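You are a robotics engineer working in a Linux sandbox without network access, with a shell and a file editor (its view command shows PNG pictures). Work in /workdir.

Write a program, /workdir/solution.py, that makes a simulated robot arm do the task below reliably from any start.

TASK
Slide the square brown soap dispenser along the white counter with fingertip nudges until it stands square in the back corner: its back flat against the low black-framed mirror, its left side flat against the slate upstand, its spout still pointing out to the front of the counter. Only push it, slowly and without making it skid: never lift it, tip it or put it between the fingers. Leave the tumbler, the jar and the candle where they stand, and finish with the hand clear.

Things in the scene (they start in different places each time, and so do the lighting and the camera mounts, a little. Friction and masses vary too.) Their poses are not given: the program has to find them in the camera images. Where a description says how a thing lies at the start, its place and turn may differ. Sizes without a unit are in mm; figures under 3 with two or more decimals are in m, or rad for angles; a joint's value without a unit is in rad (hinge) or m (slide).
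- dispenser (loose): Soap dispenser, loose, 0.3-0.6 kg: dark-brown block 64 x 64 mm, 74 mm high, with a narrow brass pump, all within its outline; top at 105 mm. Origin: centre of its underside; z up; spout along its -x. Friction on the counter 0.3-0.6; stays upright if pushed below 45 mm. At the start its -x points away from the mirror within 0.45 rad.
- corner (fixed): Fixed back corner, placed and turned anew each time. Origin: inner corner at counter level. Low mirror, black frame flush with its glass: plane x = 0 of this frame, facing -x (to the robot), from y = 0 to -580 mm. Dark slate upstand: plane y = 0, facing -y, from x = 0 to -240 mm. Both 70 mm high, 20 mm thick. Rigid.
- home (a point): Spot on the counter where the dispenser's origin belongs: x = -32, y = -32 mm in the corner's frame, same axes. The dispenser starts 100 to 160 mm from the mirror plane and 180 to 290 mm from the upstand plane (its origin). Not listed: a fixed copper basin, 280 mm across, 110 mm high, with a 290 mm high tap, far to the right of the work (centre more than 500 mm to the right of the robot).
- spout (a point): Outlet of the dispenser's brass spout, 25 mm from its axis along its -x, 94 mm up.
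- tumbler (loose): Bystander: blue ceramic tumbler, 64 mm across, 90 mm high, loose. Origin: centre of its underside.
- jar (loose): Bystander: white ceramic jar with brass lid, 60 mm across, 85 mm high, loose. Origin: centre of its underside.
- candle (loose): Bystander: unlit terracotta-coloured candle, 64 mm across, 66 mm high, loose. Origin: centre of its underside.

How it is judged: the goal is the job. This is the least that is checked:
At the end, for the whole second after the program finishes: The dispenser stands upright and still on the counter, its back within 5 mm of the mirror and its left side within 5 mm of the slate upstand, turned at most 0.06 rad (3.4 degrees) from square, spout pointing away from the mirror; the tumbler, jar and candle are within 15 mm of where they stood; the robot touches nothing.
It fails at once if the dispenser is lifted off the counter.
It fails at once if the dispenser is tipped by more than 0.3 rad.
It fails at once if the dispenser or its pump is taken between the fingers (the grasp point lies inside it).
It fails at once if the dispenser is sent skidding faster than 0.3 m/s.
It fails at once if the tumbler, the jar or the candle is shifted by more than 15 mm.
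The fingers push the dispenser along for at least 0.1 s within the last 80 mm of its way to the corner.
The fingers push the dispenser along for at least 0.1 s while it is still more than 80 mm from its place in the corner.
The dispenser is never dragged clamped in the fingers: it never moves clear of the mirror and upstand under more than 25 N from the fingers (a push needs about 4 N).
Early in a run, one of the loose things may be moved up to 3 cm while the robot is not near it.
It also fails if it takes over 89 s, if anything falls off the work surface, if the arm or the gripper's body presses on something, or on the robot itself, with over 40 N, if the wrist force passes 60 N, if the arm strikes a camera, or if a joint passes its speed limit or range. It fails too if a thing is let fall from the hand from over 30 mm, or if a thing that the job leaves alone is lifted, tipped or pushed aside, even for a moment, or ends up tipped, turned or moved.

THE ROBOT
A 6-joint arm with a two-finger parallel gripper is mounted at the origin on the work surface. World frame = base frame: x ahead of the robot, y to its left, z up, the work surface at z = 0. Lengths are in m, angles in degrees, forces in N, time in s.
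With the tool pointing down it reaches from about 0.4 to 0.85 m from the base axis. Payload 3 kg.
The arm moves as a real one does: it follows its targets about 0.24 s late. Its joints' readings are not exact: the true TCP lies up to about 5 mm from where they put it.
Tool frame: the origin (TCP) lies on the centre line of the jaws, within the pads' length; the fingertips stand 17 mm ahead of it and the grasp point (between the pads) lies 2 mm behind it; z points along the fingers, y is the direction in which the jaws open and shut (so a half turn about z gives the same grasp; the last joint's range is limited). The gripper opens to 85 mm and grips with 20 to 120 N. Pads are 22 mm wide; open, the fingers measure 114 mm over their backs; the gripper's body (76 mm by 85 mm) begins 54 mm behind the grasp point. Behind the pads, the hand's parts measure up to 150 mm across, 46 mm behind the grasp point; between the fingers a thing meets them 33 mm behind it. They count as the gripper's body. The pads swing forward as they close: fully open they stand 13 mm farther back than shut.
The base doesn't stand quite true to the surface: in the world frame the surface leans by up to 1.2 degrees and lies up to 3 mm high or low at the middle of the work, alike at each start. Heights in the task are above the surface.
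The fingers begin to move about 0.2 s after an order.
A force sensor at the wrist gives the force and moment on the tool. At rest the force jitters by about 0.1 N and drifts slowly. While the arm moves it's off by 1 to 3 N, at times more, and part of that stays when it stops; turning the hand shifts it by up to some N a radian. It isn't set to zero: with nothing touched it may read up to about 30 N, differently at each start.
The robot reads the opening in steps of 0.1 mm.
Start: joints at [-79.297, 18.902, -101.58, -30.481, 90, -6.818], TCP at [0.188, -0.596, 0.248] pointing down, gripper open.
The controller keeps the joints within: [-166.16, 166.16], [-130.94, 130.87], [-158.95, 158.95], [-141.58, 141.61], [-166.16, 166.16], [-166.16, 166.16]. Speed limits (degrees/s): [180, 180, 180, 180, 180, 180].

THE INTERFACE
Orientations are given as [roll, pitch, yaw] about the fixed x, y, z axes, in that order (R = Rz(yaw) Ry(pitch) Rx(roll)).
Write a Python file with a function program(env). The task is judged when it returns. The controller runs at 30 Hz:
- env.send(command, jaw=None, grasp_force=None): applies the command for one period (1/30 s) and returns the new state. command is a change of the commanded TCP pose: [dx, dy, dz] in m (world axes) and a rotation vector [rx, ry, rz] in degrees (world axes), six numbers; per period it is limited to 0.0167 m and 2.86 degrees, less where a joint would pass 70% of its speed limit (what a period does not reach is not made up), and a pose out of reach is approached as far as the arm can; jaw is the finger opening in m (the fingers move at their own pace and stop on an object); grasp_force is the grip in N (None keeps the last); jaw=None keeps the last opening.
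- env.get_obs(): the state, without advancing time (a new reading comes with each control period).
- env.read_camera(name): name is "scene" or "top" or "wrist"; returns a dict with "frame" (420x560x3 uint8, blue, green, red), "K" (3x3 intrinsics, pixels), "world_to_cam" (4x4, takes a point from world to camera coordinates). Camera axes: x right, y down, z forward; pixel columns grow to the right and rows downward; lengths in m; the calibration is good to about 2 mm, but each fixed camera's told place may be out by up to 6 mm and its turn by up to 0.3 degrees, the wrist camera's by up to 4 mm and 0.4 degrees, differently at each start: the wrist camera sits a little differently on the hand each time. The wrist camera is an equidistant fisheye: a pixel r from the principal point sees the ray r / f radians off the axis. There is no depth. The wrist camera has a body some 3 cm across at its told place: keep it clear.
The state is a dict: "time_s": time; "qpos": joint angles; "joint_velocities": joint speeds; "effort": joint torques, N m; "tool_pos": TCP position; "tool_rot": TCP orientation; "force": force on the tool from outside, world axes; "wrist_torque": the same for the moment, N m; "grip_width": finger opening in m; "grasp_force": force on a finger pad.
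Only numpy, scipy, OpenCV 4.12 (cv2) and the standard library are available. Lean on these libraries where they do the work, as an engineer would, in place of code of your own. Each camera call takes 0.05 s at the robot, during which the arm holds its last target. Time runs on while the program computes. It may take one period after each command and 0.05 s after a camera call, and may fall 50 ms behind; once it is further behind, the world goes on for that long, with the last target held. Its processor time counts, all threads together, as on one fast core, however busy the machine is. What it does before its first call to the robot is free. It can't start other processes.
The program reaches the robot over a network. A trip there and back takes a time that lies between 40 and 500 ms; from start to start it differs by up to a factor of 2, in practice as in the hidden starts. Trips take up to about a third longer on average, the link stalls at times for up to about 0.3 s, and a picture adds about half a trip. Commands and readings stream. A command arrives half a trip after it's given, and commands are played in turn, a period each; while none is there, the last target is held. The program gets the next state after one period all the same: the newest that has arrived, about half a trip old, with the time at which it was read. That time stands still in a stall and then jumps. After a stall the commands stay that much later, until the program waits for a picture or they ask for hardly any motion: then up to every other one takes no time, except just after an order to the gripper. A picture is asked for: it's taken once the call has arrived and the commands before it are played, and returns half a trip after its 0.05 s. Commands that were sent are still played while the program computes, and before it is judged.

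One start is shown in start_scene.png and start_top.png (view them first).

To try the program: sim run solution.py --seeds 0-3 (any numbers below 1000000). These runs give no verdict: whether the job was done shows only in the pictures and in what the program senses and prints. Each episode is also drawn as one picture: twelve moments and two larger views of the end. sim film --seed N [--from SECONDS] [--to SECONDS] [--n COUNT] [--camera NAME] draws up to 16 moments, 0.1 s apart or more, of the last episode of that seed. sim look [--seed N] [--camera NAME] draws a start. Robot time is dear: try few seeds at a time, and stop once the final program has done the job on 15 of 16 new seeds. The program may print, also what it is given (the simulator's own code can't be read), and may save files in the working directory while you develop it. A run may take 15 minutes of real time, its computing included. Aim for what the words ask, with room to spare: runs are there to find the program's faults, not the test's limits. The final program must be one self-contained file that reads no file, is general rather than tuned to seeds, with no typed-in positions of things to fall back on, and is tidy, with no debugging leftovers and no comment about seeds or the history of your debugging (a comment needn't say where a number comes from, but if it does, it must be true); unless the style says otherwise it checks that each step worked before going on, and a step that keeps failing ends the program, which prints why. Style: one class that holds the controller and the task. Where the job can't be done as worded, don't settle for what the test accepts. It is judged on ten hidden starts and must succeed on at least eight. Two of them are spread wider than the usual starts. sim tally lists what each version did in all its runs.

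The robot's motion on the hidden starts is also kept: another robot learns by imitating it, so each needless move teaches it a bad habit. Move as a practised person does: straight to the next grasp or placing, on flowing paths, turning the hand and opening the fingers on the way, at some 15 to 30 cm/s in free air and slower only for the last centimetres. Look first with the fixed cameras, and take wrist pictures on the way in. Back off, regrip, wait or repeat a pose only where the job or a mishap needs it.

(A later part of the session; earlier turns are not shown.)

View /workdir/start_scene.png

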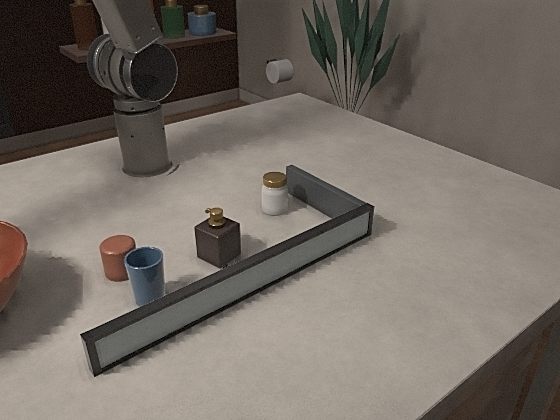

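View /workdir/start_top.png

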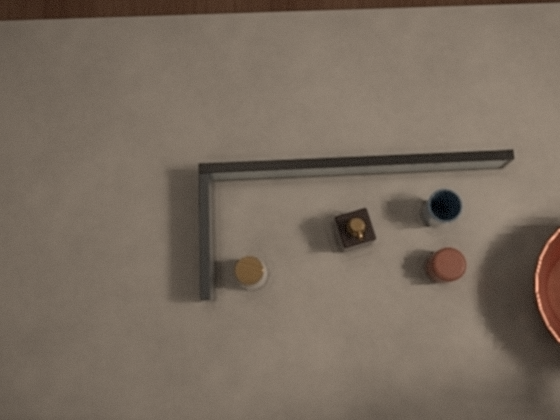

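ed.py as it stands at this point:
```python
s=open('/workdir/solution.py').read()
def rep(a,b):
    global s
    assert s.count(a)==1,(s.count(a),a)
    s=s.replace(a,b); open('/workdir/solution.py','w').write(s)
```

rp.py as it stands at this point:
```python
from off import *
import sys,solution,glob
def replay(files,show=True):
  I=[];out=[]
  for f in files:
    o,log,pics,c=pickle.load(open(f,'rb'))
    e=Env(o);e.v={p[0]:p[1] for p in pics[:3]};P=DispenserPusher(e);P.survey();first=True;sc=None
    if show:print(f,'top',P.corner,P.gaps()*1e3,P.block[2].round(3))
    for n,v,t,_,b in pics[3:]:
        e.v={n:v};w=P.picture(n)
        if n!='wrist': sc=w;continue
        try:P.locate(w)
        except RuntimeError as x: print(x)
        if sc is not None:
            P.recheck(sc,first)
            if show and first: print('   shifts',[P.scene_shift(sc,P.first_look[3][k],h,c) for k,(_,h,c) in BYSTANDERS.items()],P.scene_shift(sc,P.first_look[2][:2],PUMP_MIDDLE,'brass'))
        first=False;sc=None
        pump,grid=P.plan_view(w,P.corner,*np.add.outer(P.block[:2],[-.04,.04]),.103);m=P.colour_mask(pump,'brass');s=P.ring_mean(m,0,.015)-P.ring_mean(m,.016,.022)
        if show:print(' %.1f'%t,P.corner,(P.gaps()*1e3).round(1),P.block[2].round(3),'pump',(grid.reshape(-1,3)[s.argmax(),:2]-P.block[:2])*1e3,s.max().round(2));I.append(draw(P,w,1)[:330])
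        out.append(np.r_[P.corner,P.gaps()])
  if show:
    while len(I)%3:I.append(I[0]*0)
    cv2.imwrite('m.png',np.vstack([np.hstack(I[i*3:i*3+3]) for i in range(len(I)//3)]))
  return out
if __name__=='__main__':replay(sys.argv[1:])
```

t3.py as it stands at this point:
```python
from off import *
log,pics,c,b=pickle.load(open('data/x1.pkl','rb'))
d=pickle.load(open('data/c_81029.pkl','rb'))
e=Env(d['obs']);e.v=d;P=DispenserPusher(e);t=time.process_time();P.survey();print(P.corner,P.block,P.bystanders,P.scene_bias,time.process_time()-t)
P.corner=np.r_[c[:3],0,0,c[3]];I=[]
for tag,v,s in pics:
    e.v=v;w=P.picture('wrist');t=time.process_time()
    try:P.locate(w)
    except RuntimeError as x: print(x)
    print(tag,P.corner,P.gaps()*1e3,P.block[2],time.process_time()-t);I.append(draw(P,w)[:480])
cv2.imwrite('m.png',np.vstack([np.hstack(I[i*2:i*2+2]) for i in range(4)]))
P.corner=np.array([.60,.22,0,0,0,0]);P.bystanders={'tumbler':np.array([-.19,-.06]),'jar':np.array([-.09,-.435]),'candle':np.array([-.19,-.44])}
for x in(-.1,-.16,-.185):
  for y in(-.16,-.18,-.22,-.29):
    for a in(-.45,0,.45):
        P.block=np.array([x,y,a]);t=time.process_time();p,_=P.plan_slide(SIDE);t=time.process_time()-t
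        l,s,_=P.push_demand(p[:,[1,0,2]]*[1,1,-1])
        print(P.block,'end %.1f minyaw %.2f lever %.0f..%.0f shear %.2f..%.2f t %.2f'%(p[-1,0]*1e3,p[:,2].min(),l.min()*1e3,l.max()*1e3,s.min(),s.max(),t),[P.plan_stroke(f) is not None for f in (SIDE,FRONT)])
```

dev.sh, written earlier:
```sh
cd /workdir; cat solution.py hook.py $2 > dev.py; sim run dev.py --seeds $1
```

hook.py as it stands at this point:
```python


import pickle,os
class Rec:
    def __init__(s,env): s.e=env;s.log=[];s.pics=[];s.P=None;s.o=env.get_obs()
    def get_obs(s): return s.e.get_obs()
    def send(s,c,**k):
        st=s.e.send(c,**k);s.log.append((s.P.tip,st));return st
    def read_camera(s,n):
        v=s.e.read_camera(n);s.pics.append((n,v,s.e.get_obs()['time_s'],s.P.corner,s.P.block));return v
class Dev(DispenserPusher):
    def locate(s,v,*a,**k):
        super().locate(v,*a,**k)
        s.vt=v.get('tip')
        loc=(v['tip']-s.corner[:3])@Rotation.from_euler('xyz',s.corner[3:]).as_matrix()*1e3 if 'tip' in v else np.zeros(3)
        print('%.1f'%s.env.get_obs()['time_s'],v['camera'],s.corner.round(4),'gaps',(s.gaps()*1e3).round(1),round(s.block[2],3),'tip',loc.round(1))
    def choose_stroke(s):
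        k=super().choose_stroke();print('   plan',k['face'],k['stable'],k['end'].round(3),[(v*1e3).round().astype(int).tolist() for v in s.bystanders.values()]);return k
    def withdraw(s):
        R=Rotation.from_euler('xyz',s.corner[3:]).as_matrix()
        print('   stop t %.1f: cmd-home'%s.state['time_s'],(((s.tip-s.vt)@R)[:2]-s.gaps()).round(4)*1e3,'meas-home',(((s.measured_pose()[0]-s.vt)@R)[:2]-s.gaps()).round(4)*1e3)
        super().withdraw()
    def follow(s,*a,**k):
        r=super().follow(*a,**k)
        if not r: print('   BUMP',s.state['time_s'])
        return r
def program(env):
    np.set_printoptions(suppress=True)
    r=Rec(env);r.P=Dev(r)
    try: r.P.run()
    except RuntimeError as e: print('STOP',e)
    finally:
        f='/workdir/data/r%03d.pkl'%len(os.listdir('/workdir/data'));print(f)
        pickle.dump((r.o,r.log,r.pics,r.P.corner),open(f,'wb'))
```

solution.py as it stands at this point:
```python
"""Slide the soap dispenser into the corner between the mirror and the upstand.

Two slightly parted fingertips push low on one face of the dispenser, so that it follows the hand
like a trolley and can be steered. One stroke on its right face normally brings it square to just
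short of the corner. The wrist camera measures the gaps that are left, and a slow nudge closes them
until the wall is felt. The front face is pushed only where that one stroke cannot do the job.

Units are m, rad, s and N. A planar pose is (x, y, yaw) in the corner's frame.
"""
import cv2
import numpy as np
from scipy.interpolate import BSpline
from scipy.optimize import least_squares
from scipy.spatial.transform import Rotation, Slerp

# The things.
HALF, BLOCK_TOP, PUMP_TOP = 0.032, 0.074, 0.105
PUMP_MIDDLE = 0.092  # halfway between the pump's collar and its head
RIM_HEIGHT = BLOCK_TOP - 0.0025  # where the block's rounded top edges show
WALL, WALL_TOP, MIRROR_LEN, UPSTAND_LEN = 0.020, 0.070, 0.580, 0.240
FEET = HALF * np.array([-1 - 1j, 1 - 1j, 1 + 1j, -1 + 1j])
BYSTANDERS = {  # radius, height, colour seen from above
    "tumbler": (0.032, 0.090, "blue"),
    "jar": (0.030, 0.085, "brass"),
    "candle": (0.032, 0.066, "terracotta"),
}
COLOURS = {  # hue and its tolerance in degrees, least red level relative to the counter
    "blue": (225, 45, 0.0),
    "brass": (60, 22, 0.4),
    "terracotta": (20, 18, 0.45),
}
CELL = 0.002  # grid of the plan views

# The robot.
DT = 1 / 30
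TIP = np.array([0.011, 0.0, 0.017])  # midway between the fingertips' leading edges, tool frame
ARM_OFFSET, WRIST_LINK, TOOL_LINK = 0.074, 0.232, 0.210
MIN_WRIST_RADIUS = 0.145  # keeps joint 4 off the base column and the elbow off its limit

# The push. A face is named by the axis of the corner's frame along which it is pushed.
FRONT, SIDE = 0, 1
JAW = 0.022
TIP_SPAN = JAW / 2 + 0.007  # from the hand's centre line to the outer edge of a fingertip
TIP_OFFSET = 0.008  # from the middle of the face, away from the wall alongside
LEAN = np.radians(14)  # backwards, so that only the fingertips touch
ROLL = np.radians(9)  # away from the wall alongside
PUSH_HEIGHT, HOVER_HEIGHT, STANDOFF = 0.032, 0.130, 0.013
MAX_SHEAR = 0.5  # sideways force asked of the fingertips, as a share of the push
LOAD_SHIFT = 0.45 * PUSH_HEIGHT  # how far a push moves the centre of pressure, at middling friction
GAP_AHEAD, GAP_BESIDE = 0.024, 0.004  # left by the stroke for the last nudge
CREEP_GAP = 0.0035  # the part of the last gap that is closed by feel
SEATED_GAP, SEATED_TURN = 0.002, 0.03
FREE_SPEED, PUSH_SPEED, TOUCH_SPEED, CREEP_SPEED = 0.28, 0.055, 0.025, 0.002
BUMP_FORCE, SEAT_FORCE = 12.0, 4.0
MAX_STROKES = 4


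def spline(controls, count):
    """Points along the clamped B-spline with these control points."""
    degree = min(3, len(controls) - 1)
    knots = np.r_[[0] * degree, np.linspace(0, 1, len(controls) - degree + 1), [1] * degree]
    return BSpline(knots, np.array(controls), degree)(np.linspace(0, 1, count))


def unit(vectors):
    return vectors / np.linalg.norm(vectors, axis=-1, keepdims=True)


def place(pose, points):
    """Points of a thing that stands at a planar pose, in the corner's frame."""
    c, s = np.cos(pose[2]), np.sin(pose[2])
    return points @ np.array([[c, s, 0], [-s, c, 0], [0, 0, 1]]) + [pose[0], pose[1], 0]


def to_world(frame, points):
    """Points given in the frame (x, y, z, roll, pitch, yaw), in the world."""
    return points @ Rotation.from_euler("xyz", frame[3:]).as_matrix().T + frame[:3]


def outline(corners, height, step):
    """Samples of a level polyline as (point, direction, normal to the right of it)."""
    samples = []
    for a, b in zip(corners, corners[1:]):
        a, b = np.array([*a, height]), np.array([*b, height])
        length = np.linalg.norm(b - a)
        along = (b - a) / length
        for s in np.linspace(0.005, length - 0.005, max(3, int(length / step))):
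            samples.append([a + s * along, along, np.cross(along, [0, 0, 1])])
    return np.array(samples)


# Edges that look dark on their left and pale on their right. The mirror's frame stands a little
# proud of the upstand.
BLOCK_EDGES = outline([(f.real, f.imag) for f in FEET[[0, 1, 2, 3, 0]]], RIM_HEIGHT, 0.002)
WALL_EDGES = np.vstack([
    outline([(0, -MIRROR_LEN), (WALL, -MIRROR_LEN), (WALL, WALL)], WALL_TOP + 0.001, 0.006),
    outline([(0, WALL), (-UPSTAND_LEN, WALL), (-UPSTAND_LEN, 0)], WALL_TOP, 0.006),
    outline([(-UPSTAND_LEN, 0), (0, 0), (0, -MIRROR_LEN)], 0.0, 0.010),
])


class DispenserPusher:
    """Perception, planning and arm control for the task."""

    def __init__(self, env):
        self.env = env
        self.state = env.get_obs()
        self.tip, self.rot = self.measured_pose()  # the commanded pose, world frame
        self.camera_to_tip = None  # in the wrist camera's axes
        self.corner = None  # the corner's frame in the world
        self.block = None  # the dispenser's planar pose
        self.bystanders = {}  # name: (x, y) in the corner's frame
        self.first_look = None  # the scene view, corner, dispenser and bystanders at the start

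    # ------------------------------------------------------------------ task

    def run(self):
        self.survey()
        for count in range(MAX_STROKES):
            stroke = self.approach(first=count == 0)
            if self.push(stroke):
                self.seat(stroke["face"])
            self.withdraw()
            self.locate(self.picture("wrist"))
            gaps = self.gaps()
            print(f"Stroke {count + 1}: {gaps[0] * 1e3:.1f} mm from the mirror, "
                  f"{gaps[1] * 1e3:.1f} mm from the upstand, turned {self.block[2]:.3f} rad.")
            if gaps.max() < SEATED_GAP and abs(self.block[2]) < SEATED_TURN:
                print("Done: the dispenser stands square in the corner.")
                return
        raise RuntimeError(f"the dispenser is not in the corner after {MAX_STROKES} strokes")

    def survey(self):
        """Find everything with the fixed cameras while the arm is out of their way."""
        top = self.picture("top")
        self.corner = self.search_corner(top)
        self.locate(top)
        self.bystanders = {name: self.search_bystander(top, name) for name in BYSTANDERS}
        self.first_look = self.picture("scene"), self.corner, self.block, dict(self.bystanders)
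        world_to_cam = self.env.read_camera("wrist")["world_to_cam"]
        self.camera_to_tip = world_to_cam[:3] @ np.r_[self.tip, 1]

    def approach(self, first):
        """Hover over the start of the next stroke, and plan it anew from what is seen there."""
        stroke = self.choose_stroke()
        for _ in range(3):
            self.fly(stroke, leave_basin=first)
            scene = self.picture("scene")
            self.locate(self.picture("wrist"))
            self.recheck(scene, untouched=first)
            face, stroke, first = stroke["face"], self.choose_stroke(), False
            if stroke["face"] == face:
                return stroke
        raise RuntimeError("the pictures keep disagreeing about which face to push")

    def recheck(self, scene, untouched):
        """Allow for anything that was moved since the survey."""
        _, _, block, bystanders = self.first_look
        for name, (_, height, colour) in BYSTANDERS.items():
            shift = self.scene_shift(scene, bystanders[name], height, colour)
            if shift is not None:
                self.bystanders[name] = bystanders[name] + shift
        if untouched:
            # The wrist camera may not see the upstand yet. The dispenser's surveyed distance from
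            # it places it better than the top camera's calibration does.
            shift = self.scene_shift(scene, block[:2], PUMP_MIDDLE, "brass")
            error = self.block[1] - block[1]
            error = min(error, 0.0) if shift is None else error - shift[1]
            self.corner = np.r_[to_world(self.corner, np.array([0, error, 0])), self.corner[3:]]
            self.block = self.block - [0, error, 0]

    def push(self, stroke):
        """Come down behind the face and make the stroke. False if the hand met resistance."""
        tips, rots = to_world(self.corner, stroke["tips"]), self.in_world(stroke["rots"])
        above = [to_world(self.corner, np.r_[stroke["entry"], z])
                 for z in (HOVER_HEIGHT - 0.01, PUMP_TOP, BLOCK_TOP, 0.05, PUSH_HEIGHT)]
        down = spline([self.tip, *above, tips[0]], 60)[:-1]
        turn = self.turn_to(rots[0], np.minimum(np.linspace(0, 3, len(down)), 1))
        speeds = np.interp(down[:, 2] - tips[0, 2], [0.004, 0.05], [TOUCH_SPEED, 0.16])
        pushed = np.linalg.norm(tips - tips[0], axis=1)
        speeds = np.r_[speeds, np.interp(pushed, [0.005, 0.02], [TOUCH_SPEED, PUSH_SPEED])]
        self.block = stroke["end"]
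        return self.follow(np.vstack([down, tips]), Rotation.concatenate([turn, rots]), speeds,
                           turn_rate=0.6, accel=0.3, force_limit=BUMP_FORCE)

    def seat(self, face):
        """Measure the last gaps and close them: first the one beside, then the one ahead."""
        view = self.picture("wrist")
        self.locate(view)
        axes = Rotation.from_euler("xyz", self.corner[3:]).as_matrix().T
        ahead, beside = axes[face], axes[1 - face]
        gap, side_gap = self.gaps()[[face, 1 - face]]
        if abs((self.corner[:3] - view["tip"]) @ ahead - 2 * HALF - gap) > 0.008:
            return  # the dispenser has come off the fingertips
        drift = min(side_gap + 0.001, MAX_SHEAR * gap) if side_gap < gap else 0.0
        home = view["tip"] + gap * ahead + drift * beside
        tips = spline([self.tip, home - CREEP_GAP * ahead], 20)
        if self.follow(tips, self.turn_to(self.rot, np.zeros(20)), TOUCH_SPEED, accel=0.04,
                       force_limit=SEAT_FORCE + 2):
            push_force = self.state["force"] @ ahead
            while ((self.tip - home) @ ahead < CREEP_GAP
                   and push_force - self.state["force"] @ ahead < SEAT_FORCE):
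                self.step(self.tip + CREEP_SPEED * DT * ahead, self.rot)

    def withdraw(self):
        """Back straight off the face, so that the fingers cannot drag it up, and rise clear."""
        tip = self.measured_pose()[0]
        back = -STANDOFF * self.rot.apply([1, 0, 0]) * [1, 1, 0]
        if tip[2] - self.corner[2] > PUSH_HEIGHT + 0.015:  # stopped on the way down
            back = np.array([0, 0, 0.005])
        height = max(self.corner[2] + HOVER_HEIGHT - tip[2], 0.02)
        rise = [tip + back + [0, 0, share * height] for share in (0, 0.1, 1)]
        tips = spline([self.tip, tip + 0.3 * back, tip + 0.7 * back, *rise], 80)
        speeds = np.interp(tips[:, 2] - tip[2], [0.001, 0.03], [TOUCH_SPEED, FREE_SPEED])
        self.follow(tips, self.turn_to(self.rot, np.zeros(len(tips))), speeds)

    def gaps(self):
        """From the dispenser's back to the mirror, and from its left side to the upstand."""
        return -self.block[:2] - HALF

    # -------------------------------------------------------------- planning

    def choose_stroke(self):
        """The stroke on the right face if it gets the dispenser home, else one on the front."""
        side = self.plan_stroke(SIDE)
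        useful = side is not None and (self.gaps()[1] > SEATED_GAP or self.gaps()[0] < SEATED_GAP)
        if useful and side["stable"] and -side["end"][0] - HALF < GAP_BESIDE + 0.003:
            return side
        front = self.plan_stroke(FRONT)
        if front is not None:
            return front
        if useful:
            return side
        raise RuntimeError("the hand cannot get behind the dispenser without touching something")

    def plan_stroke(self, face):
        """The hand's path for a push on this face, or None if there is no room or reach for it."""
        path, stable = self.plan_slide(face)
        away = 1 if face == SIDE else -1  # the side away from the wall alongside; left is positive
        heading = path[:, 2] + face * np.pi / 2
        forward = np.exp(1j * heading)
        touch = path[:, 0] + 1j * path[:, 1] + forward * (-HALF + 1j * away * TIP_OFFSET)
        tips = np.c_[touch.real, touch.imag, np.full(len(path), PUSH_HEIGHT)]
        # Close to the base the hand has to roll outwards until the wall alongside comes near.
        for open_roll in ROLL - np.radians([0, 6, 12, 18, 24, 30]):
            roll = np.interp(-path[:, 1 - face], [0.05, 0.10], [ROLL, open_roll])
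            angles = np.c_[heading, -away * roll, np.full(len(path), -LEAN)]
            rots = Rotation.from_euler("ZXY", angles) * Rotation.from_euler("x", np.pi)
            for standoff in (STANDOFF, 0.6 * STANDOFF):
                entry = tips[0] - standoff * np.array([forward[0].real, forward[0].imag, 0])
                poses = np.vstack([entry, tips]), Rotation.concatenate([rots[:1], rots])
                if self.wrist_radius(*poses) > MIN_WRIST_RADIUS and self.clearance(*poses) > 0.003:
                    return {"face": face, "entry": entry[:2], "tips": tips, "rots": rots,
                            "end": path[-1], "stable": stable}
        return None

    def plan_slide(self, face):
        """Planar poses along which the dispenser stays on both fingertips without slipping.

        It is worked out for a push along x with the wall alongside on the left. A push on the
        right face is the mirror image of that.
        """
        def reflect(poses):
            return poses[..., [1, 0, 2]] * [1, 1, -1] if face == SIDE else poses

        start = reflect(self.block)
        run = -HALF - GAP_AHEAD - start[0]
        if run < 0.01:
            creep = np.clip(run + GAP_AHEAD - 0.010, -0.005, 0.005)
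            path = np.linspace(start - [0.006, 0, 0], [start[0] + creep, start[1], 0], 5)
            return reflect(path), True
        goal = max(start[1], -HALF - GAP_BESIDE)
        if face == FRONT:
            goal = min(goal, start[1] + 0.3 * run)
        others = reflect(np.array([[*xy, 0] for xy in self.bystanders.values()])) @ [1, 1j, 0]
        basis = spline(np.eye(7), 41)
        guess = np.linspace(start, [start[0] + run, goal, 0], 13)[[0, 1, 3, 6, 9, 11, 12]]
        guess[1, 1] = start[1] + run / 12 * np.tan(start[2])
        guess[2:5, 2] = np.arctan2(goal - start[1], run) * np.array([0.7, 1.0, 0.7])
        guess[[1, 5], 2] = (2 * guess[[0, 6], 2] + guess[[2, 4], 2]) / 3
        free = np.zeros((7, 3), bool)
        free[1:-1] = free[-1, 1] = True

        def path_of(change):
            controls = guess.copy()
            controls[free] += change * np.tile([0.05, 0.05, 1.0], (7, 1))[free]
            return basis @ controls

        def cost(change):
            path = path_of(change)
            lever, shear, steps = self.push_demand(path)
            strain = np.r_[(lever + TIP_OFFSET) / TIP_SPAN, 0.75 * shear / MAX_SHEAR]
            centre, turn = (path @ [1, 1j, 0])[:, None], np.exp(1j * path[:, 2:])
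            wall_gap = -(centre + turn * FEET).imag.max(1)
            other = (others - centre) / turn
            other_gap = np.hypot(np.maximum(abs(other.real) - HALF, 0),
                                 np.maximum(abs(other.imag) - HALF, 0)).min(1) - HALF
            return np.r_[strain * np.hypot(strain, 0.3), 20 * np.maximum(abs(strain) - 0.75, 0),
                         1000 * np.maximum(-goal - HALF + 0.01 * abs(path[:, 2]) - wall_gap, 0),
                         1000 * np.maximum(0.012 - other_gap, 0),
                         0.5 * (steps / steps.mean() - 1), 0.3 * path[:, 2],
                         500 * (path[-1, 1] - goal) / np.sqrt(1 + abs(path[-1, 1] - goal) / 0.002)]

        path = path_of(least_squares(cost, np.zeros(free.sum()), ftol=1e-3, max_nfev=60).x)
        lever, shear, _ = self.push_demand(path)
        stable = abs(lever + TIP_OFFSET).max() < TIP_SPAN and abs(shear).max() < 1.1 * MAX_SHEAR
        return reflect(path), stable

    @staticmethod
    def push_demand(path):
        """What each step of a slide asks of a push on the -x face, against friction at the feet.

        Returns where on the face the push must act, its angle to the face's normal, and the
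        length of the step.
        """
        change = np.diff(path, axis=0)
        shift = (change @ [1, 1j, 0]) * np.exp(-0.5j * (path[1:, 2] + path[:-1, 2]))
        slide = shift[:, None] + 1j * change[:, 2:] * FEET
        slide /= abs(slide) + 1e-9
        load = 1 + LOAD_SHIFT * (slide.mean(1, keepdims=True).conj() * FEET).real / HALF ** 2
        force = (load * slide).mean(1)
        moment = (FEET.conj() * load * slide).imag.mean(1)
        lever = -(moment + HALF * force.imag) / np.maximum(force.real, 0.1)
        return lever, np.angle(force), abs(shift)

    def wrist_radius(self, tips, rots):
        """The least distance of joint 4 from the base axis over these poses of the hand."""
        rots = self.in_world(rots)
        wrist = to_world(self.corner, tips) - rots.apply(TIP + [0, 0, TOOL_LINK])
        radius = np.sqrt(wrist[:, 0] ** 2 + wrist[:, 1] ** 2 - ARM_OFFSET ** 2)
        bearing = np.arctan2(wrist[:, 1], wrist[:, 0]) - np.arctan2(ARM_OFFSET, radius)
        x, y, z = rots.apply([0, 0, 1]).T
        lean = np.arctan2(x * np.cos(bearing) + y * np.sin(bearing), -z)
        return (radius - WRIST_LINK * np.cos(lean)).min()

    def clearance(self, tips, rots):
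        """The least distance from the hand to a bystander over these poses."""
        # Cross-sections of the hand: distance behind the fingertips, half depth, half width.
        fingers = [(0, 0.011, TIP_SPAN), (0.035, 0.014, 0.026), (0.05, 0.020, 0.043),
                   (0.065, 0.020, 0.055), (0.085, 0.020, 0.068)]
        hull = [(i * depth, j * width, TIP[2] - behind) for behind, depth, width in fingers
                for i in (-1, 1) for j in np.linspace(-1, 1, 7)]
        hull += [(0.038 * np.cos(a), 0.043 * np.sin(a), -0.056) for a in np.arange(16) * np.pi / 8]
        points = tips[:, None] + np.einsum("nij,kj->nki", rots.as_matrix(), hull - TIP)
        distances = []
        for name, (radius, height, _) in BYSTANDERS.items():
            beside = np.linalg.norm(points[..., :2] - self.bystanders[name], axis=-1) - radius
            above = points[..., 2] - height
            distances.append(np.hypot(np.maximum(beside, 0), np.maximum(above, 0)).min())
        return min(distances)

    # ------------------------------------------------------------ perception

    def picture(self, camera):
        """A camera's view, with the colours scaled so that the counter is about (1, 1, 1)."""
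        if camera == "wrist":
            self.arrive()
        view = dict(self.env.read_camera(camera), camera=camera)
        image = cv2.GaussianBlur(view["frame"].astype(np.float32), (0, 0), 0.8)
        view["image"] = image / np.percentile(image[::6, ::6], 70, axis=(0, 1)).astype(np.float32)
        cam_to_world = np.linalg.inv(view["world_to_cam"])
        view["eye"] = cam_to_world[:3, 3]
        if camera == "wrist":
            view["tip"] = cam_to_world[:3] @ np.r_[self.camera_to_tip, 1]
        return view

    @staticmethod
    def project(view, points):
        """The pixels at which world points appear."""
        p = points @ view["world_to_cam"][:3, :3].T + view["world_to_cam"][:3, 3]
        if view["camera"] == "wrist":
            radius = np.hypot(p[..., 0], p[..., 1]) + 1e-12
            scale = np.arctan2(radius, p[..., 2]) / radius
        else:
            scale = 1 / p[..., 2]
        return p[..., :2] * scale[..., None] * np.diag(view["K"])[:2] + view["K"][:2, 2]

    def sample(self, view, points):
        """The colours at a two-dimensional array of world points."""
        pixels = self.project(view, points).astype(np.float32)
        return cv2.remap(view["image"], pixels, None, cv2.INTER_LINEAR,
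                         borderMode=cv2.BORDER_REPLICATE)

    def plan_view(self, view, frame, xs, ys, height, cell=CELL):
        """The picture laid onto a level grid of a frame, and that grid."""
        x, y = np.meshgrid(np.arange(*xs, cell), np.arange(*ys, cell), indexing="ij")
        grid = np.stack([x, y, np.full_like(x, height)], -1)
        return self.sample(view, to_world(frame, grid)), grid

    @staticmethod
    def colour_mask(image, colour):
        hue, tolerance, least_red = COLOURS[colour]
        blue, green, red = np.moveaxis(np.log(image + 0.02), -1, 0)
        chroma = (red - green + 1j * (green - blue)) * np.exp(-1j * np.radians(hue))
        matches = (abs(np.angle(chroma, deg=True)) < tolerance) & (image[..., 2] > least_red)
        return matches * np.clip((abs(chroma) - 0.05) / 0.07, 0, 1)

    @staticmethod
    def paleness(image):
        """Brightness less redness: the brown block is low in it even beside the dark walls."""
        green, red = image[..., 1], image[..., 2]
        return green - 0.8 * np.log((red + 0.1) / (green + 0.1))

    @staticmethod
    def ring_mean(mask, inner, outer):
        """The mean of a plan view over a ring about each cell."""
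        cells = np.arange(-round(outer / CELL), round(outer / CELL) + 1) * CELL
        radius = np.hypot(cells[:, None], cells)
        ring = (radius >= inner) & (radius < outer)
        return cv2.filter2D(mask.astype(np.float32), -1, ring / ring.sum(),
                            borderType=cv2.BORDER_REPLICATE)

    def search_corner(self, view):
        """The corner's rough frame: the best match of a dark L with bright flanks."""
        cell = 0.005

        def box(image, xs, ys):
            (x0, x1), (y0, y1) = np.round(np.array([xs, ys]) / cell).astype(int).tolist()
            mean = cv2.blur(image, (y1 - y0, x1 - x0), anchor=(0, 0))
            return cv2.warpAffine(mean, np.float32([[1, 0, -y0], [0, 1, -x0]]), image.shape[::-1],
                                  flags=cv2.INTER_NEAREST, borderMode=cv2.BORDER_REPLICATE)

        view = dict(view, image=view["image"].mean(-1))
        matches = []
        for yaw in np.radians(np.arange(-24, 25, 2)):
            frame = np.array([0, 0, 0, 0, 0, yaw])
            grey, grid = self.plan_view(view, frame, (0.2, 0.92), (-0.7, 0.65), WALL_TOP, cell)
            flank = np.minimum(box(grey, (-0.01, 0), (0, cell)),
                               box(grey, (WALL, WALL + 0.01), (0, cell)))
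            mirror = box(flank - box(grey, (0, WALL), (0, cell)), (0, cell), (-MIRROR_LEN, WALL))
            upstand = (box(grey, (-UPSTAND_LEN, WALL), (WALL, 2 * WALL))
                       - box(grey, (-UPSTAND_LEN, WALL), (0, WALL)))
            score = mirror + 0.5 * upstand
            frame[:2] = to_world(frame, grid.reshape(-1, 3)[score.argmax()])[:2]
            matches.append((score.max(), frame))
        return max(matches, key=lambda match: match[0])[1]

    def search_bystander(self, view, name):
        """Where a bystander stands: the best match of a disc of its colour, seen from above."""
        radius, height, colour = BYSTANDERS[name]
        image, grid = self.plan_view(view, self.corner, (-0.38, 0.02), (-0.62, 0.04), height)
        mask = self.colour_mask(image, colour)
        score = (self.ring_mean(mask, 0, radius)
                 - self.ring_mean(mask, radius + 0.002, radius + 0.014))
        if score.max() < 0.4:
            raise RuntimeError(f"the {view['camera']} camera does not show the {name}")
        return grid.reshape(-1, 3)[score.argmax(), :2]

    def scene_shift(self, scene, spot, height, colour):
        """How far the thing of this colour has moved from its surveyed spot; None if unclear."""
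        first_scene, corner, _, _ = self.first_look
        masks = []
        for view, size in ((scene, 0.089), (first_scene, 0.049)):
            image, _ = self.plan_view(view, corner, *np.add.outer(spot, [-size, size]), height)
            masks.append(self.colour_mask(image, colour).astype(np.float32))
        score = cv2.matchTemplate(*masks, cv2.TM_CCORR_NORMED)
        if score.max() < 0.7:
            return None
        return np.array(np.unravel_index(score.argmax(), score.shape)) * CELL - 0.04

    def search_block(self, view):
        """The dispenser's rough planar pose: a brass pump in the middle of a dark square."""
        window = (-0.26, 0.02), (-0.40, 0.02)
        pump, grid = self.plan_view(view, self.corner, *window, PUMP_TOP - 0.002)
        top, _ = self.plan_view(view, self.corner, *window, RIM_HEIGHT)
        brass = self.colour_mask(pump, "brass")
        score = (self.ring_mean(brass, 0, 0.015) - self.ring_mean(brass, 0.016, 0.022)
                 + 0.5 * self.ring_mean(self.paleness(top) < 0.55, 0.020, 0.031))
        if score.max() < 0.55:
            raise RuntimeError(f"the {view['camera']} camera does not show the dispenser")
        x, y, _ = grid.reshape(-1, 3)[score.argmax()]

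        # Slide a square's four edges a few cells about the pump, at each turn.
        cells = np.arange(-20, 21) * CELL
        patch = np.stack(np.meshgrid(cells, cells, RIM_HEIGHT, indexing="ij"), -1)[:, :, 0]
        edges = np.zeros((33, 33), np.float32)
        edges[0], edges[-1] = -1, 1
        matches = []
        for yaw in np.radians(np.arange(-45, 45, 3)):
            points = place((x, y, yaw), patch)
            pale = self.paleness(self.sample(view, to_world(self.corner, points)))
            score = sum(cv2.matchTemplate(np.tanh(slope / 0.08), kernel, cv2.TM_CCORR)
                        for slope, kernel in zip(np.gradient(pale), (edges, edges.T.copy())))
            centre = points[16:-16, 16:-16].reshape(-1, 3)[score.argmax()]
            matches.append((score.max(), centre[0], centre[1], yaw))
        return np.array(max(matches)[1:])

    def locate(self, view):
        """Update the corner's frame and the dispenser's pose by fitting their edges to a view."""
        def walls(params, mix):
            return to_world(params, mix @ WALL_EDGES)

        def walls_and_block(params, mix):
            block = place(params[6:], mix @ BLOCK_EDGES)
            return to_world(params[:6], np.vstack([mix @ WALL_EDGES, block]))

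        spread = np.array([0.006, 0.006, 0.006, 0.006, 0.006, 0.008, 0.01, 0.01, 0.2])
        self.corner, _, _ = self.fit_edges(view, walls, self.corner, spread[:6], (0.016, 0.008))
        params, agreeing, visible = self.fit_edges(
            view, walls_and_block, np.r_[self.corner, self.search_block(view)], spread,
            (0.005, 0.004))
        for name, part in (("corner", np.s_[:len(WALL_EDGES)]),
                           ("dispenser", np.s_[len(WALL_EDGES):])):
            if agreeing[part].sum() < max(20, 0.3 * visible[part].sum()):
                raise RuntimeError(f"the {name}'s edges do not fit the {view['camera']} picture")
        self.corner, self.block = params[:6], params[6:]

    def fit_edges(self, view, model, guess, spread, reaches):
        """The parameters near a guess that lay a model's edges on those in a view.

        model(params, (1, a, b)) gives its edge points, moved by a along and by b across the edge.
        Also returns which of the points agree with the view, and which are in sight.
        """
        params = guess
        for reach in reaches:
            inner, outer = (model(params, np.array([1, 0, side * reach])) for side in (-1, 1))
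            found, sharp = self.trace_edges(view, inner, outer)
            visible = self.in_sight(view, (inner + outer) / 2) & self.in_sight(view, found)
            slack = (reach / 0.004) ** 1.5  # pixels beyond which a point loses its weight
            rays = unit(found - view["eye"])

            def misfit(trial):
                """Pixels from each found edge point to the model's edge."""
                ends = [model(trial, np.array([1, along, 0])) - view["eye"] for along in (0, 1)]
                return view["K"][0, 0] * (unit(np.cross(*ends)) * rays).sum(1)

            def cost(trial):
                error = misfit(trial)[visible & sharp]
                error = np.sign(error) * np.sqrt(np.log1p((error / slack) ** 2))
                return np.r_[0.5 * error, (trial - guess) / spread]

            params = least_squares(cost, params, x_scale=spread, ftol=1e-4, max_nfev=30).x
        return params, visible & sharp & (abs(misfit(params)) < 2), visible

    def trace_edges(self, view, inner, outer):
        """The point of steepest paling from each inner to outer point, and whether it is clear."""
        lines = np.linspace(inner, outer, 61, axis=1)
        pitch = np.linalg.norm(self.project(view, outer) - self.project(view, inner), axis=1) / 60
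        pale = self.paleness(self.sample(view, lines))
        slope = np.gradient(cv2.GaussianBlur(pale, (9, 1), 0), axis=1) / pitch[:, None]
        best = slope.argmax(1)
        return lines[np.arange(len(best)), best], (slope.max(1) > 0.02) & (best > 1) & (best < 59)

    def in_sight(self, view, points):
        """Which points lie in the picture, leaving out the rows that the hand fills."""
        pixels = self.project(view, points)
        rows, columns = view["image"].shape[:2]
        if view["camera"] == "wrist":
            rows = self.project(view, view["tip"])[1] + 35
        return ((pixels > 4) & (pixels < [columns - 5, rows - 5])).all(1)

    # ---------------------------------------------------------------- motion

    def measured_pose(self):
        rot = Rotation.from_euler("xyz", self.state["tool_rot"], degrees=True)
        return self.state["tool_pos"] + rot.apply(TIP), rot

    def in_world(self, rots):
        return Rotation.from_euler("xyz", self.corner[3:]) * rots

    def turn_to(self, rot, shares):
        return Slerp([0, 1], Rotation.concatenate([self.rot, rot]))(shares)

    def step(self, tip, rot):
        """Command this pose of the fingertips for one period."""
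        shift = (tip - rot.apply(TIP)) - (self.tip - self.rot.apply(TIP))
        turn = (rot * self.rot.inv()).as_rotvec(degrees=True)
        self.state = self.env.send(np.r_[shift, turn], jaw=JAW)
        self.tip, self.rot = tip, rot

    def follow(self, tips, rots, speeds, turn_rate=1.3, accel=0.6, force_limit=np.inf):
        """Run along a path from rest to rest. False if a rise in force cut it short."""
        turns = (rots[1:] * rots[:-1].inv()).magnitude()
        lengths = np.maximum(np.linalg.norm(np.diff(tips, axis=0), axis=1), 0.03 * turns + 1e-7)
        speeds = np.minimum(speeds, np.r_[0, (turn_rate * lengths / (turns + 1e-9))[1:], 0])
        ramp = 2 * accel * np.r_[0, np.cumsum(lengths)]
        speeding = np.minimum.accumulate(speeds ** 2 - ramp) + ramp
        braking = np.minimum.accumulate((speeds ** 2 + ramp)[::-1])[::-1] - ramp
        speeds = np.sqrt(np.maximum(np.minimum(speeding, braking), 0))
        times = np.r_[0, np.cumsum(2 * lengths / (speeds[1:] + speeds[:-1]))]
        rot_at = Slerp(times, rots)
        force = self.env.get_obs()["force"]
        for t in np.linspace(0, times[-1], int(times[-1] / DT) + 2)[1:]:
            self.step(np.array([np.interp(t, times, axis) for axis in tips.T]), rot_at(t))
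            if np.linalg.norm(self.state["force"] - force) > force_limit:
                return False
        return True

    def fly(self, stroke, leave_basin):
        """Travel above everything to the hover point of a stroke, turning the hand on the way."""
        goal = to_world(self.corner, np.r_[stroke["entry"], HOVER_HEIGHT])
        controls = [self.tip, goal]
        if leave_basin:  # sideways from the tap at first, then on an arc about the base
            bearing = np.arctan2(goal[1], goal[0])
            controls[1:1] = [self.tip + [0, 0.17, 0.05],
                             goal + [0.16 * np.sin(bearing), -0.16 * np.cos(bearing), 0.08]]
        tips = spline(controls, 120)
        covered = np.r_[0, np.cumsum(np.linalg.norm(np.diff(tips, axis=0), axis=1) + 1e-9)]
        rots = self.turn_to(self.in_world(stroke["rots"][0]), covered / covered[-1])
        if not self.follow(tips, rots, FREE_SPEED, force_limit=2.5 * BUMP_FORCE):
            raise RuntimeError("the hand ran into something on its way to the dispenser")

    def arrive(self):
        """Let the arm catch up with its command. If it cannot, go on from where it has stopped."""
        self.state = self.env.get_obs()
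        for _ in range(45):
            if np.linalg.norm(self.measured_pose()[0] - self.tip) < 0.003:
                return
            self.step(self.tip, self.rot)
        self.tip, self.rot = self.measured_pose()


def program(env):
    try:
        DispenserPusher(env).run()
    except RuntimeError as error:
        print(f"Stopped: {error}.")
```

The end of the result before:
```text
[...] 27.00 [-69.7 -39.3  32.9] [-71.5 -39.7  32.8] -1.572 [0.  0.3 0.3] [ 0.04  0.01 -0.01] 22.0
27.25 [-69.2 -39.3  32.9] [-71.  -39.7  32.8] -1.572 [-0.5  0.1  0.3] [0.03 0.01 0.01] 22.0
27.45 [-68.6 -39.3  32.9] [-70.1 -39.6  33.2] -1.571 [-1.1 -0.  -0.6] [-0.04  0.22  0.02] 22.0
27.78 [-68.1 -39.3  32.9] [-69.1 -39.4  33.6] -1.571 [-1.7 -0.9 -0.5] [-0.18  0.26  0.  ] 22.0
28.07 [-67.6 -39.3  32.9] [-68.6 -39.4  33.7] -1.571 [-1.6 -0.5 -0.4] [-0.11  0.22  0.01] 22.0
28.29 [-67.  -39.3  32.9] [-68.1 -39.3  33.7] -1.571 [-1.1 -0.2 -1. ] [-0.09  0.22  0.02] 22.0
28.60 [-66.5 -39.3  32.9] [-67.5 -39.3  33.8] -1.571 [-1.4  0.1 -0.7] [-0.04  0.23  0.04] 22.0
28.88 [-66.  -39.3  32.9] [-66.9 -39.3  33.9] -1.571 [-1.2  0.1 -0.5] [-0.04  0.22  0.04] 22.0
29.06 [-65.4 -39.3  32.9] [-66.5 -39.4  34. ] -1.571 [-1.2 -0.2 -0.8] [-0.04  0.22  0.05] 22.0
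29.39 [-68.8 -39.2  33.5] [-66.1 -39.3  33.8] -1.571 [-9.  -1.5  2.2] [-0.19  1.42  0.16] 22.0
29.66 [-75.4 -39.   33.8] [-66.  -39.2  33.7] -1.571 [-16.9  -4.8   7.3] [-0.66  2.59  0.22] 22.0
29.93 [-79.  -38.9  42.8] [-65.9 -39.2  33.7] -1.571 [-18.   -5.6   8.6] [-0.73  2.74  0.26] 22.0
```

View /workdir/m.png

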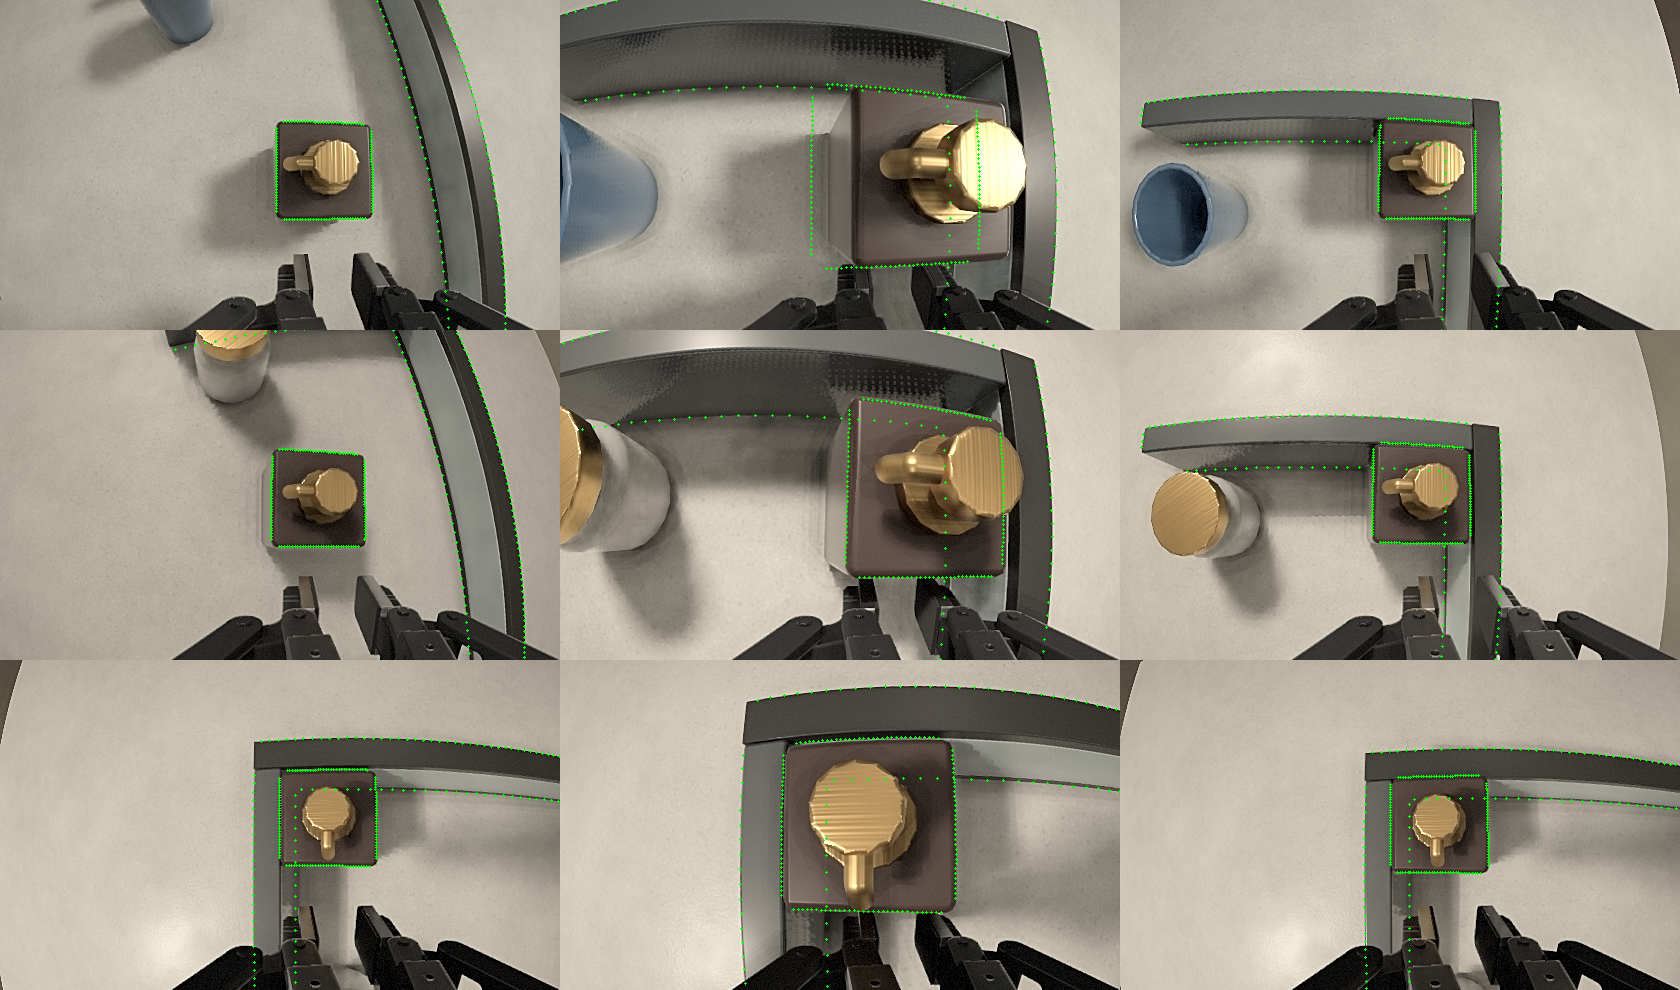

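```bash
cd /workdir; python3 - <<'E'
import ed
from ed import rep
def between(a,b): 
    s=ed.s; i=s.index(a); return s[i:s.index(b,i)]
rep(between("    def turn_to","    def step("),'''    def turn_to(self, rot, shares):
        """Attitudes on the way to another. The yaw never crosses 180 degrees, for joint 6's sake."""
        start, end = ((r * POINT_DOWN).as_euler("ZXY") for r in (self.rot, rot))
        return Rotation.from_euler("ZXY", start + np.outer(shares, end - start)) * POINT_DOWN

''')
rep('angles) * Rotation.from_euler("x", np.pi)','angles) * POINT_DOWN')
rep("ARM_OFFSET, WRIST_LINK, TOOL_LINK =",'POINT_DOWN = Rotation.from_euler("x", np.pi)\nMAX_TWIST = np.radians(156)  # of joint 6\nARM_OFFSET, WRIST_LINK, TOOL_LINK =')
rep('''        self.tip, self.rot = self.measured_pose()


def''','''        tip, rot = self.measured_pose()
        if np.linalg.norm(tip - self.tip) > 0.03:
            raise RuntimeError("the arm cannot reach its commanded pose")
        self.tip, self.rot = tip, rot


def''')
rep("If it cannot, go on from where it has stopped.","If it stops a little short, go on from there.")
rep('''        start = reflect(self.block)
''','''        start = reflect(np.minimum(self.block, [np.inf, np.inf, self.most_yaw(face)]))
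''')
rep('''    @staticmethod
    def push_demand''','''    def most_yaw(self, face):
        """The largest turn of the dispenser that joint 6 lets the hand match.

        Beyond it the left fingertip touches first and turns the dispenser to suit the hand.
        """
        x, y, _ = to_world(self.corner, place(self.block, -0.1 * np.eye(3)[face]))
        bearing = np.arctan2(y, x) - np.arcsin(ARM_OFFSET / np.hypot(x, y))
        return bearing + MAX_TWIST - face * np.pi / 2 - self.corner[5]

    @staticmethod
    def push_demand''')
rep('''        brass = self.colour_mask(pump, "brass")
''','''        brass = np.maximum(self.colour_mask(pump, "brass"), pump[..., 2] > view["glare"])
''')
rep('''        view["image"] = image / np.percentile(image[::6, ::6], 70, axis=(0, 1)).astype(np.float32)
''','''        counter = np.percentile(image[::6, ::6], 70, axis=(0, 1)).astype(np.float32)
        view["image"], view["glare"] = image / counter, 248 / counter[2]
''')
rep(between("        # Slide a square's","    def locate"),'''        # Slide a square, reddish inside and paler outside, about the pump at each turn.
        cells = np.arange(-22, 23) * CELL
        patch = np.stack(np.meshgrid(cells, cells, RIM_HEIGHT, indexing="ij"), -1)[:, :, 0]
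        half = round(HALF / CELL)
        edges = np.zeros((2 * half + 1, 2 * half + 1), np.float32)
        edges[0], edges[-1] = -1, 1
        kernels = edges, edges.T.copy(), np.full_like(edges, 0.15)
        matches = []
        for yaw in np.radians(np.arange(-45, 45, 3)):
            points = place((x, y, yaw), patch)
            image = self.sample(view, to_world(self.corner, points))
            cues = *np.gradient(self.paleness(image)), self.redness(image)
            score = sum(cv2.matchTemplate(np.tanh(cue / 0.08), kernel, cv2.TM_CCORR)
                        for cue, kernel in zip(cues, kernels))
            centre = points[half:-half, half:-half].reshape(-1, 3)[score.argmax()]
            matches.append((score.max(), centre[0], centre[1], yaw))
        return np.array(max(matches)[1:])

''')
rep(between("    def paleness","    @staticmethod"),'''    def redness(image):
        return np.log((image[..., 2] + 0.1) / (image[..., 1] + 0.1))

    def paleness(self, image):
        """Brightness less redness: the brown block is low in it even beside the dark walls."""
        return image[..., 1] - 0.8 * self.redness(image)

''')
rep("0.024, 0.004  # left","0.024, 0.001  # left")
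rep("0.01 * abs(path[:, 2])","0.02 * abs(path[:, 2])")
rep("side_gap + 0.001,","side_gap + 0.002,")
rep("- gap) > 0.008:","- gap) > STANDOFF:")
rep("(self.tip - home) @ ahead < CREEP_GAP","(self.tip - home) @ ahead < STANDOFF")
rep("GAP_BESIDE + 0.003","GAP_BESIDE + 0.004")
E
python3 - <<'E'
s=open('/workdir/hook.py').read()
s=s.replace("        pickle.dump","        q=np.array([l[1]['qpos'] for l in r.log]+[r.o['qpos']]);print('qmin',q.min(0).round())\n        pickle.dump")
open('/workdir/hook.py','w').write(s)
E
export OMP_NUM_THREADS=1 OPENBLAS_NUM_THREADS=1; python3 rp.py data/r00[89].pkl data/r01[0189].pkl data/r02[023].pkl | grep -v shifts | sed 's/\[ 0.[5-7][^]]*\]//;s/pump.*//' | paste -s | sed 's/data/\n/g'; python3 t3.py | tail -36 | sed -n 13,30p;  sh dev.sh 5-6
```

```text

/r008.pkl top  [ 94.3329 154.1801] -0.462	 5.0  [ 95.1 154.2] -0.456 	 10.9  [ 9.3 25. ] 0.004 	 16.1  [ 0.1 -1.8] 0.005 	
/r009.pkl top  [ 82.8661 244.7836] 0.006	 5.0  [ 83.7 244.8] 0.008 	 12.3  [10.5 29.4] -0.003 	 17.3  [-0.8 -1.8] 0.006 	
/r010.pkl top  [110.7651 185.0162] -0.317	 5.6  [111.4 185. ] -0.325 	 12.6  [ 8.5 21. ] 0.005 	 18.4  [-0.9 -2.3] 0.0 	
/r011.pkl top  [ 93.5924 254.6944] 0.031	 4.8  [ 94.3 254.7] 0.026 	 12.5  [ 9.  13.4] 0.013 	 15.0  [ 8.4 12. ] 0.011 	 17.6  [ 8.5 12.3] 0.005 	 20.3  [ 8.7 12.4] 0.007 	 27.2  [ 0.2 12.8] -0.004 	 29.6  [ 0.5 12.9] -0.001 	 32.5  [ 0.6 13.5] 0.004 	 37.6  [-1.  -1.9] 0.007 	
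/r018.pkl top  [ 79.0181 205.8895] -0.202	 5.0  [ 80.4 205.9] -0.208 	 11.4  [24.5 25.8] 0.002 	 17.1  [-0.2 -1.5] -0.004 	
/r019.pkl top  [ 74.0246 197.7845] -0.014	 4.8  [ 75.7 197.8] -0.031 	 11.2  [ 9.7 23.9] 0.0 	 16.7  [ 0.3 -1.6] -0.002 	
/r020.pkl top  [124.2895 146.5969] -0.239	 5.8  [125.3 146.6] -0.251 	 12.6  [ 9.4 19.9] -0.021 	 19.9  [ 3.7 -1.6] 0.003 	 22.4  [ 3.3 -1.9] -0.007 	 25.1  [ 3.2 -1.7] -0.008 	 31.6  [-0.5 -1.9] -0.003 	
/r022.pkl top  [124.8852 209.0833] -0.392	 5.0  [126.1 209.1] -0.398 	 12.0  [ 7.1 26.5] 0.004 	 17.8  [-0.6 -2. ] 0.004 	
/r023.pkl top  [120.2987 204.8705] -0.225	 5.6  [121.7 204.9] -0.227 	 12.9  [ 9.2 25.4] 0.003 	 19.5  [ 0.3 -1.6] 0.006 
seed 5: ran (21.2 s, 0.36 s of it while the program computed)
  peaks (forces smoothed over 0.04 s; joint_speed as a share of its limit): {'wrist_N': 10.42, 'joint_speed': 0.24}
  printed:
    0.6 top [ 0.6279  0.2614 -0.0049  0.0005  0.0072 -0.0164] gaps [124.3 146.6] -0.239 tip [0. 0. 0.]
       plan 1 True [-0.033 -0.056 -0.   ] [[-188, -450], [-186, -44], [-92, -446]]
    5.8 wrist [ 0.6306  0.2661 -0.0064 -0.0032  0.0077 -0.0104] gaps [125.3 150.8] -0.252 tip [-179.4 -224.8  130.7]
       plan 1 True [-0.033 -0.056 -0.   ] [[-188, -450], [-186, -44], [-92, -446]]
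    12.6 wrist [ 0.632   0.264  -0.008  -0.0062  0.0141 -0.0173] gaps [ 6.2 20.2] -0.013 tip [-42.4 -90.3  33.6]
       stop t 17.3: cmd-home [2. 3.] meas-home [2.3 1.4]
    19.8 wrist [ 0.6291  0.26   -0.0034 -0.0089  0.013  -0.0214] gaps [ 0.3 -2.2] -0.001 tip [-31.1 -78.3 124.5]
    Stroke 1: 0.3 mm from the mirror, -2.2 mm from the upstand, turned -0.001 rad.
    Done: the dispenser stands square in the corner.
    /workdir/data/r025.pkl
    qmin [ -79.  -13. -152. -133.   90.  -88.]
seed 6: ran (19.82 s, 0.35 s of it while the program computed)
  peaks (forces smoothed over 0.04 s; joint_speed as a share of its limit): {'wrist_N': 10.66, 'joint_speed': 0.32}
  printed:
    0.4 top [ 0.5701  0.2537 -0.0033 -0.0022  0.0063  0.0104] gaps [ 85.7 243.9] 0.309 tip [0. 0. 0.]
       plan 1 True [-0.033 -0.056 -0.   ] [[-202, -42], [-186, -456], [-100, -452]]
    5.1 wrist [ 0.5712  0.2538 -0.0026 -0.0063  0.0054  0.0145] gaps [ 87.3 243.8] 0.302 tip [-114.3 -321.9  128.7]
       plan 1 True [-0.033 -0.056 -0.   ] [[-202, -42], [-186, -456], [-100, -452]]
    12.8 wrist [ 0.5748  0.2537 -0.0022 -0.0094  0.0067  0.0072] gaps [ 1.3 25.3] 0.006 tip [-44.1 -88.7  31.9]
       stop t 16.0: cmd-home [ 2.  -0.1] meas-home [ 2.2 -1.6]
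    18.4 wrist [ 0.5738  0.2501 -0.0002 -0.0071  0.006   0.0011] gaps [ 0.5 -1.4] 0.002 tip [-39.8 -74.8 126.5]
    Stroke 1: 0.5 mm from the mirror, -1.4 mm from the upstand, turned 0.002 rad.
    Done: the dispenser stands square in the corner.
    /workdir/data/r024.pkl
    qmin [ -79.   -7. -153. -127.   90. -136.]
seed 5 drawn, picture: /workdir/pics/film_25_5.png
seed 6 drawn, picture: /workdir/pics/film_25_6.png
2 run
Traceback (most recent call last):
  File "/workdir/t3.py", line 4, in <module>
    e=Env(d['obs']);e.v=d;P=DispenserPusher(e);t=time.process_time();P.survey();print(P.corner,P.block,P.bystanders,P.scene_bias,time.process_time()-t)
                                                                                                                    ^^^^^^^^^^^^
AttributeError: 'DispenserPusher' object has no attribute 'scene_bias'. Did you mean: 'scene_shift'?
```

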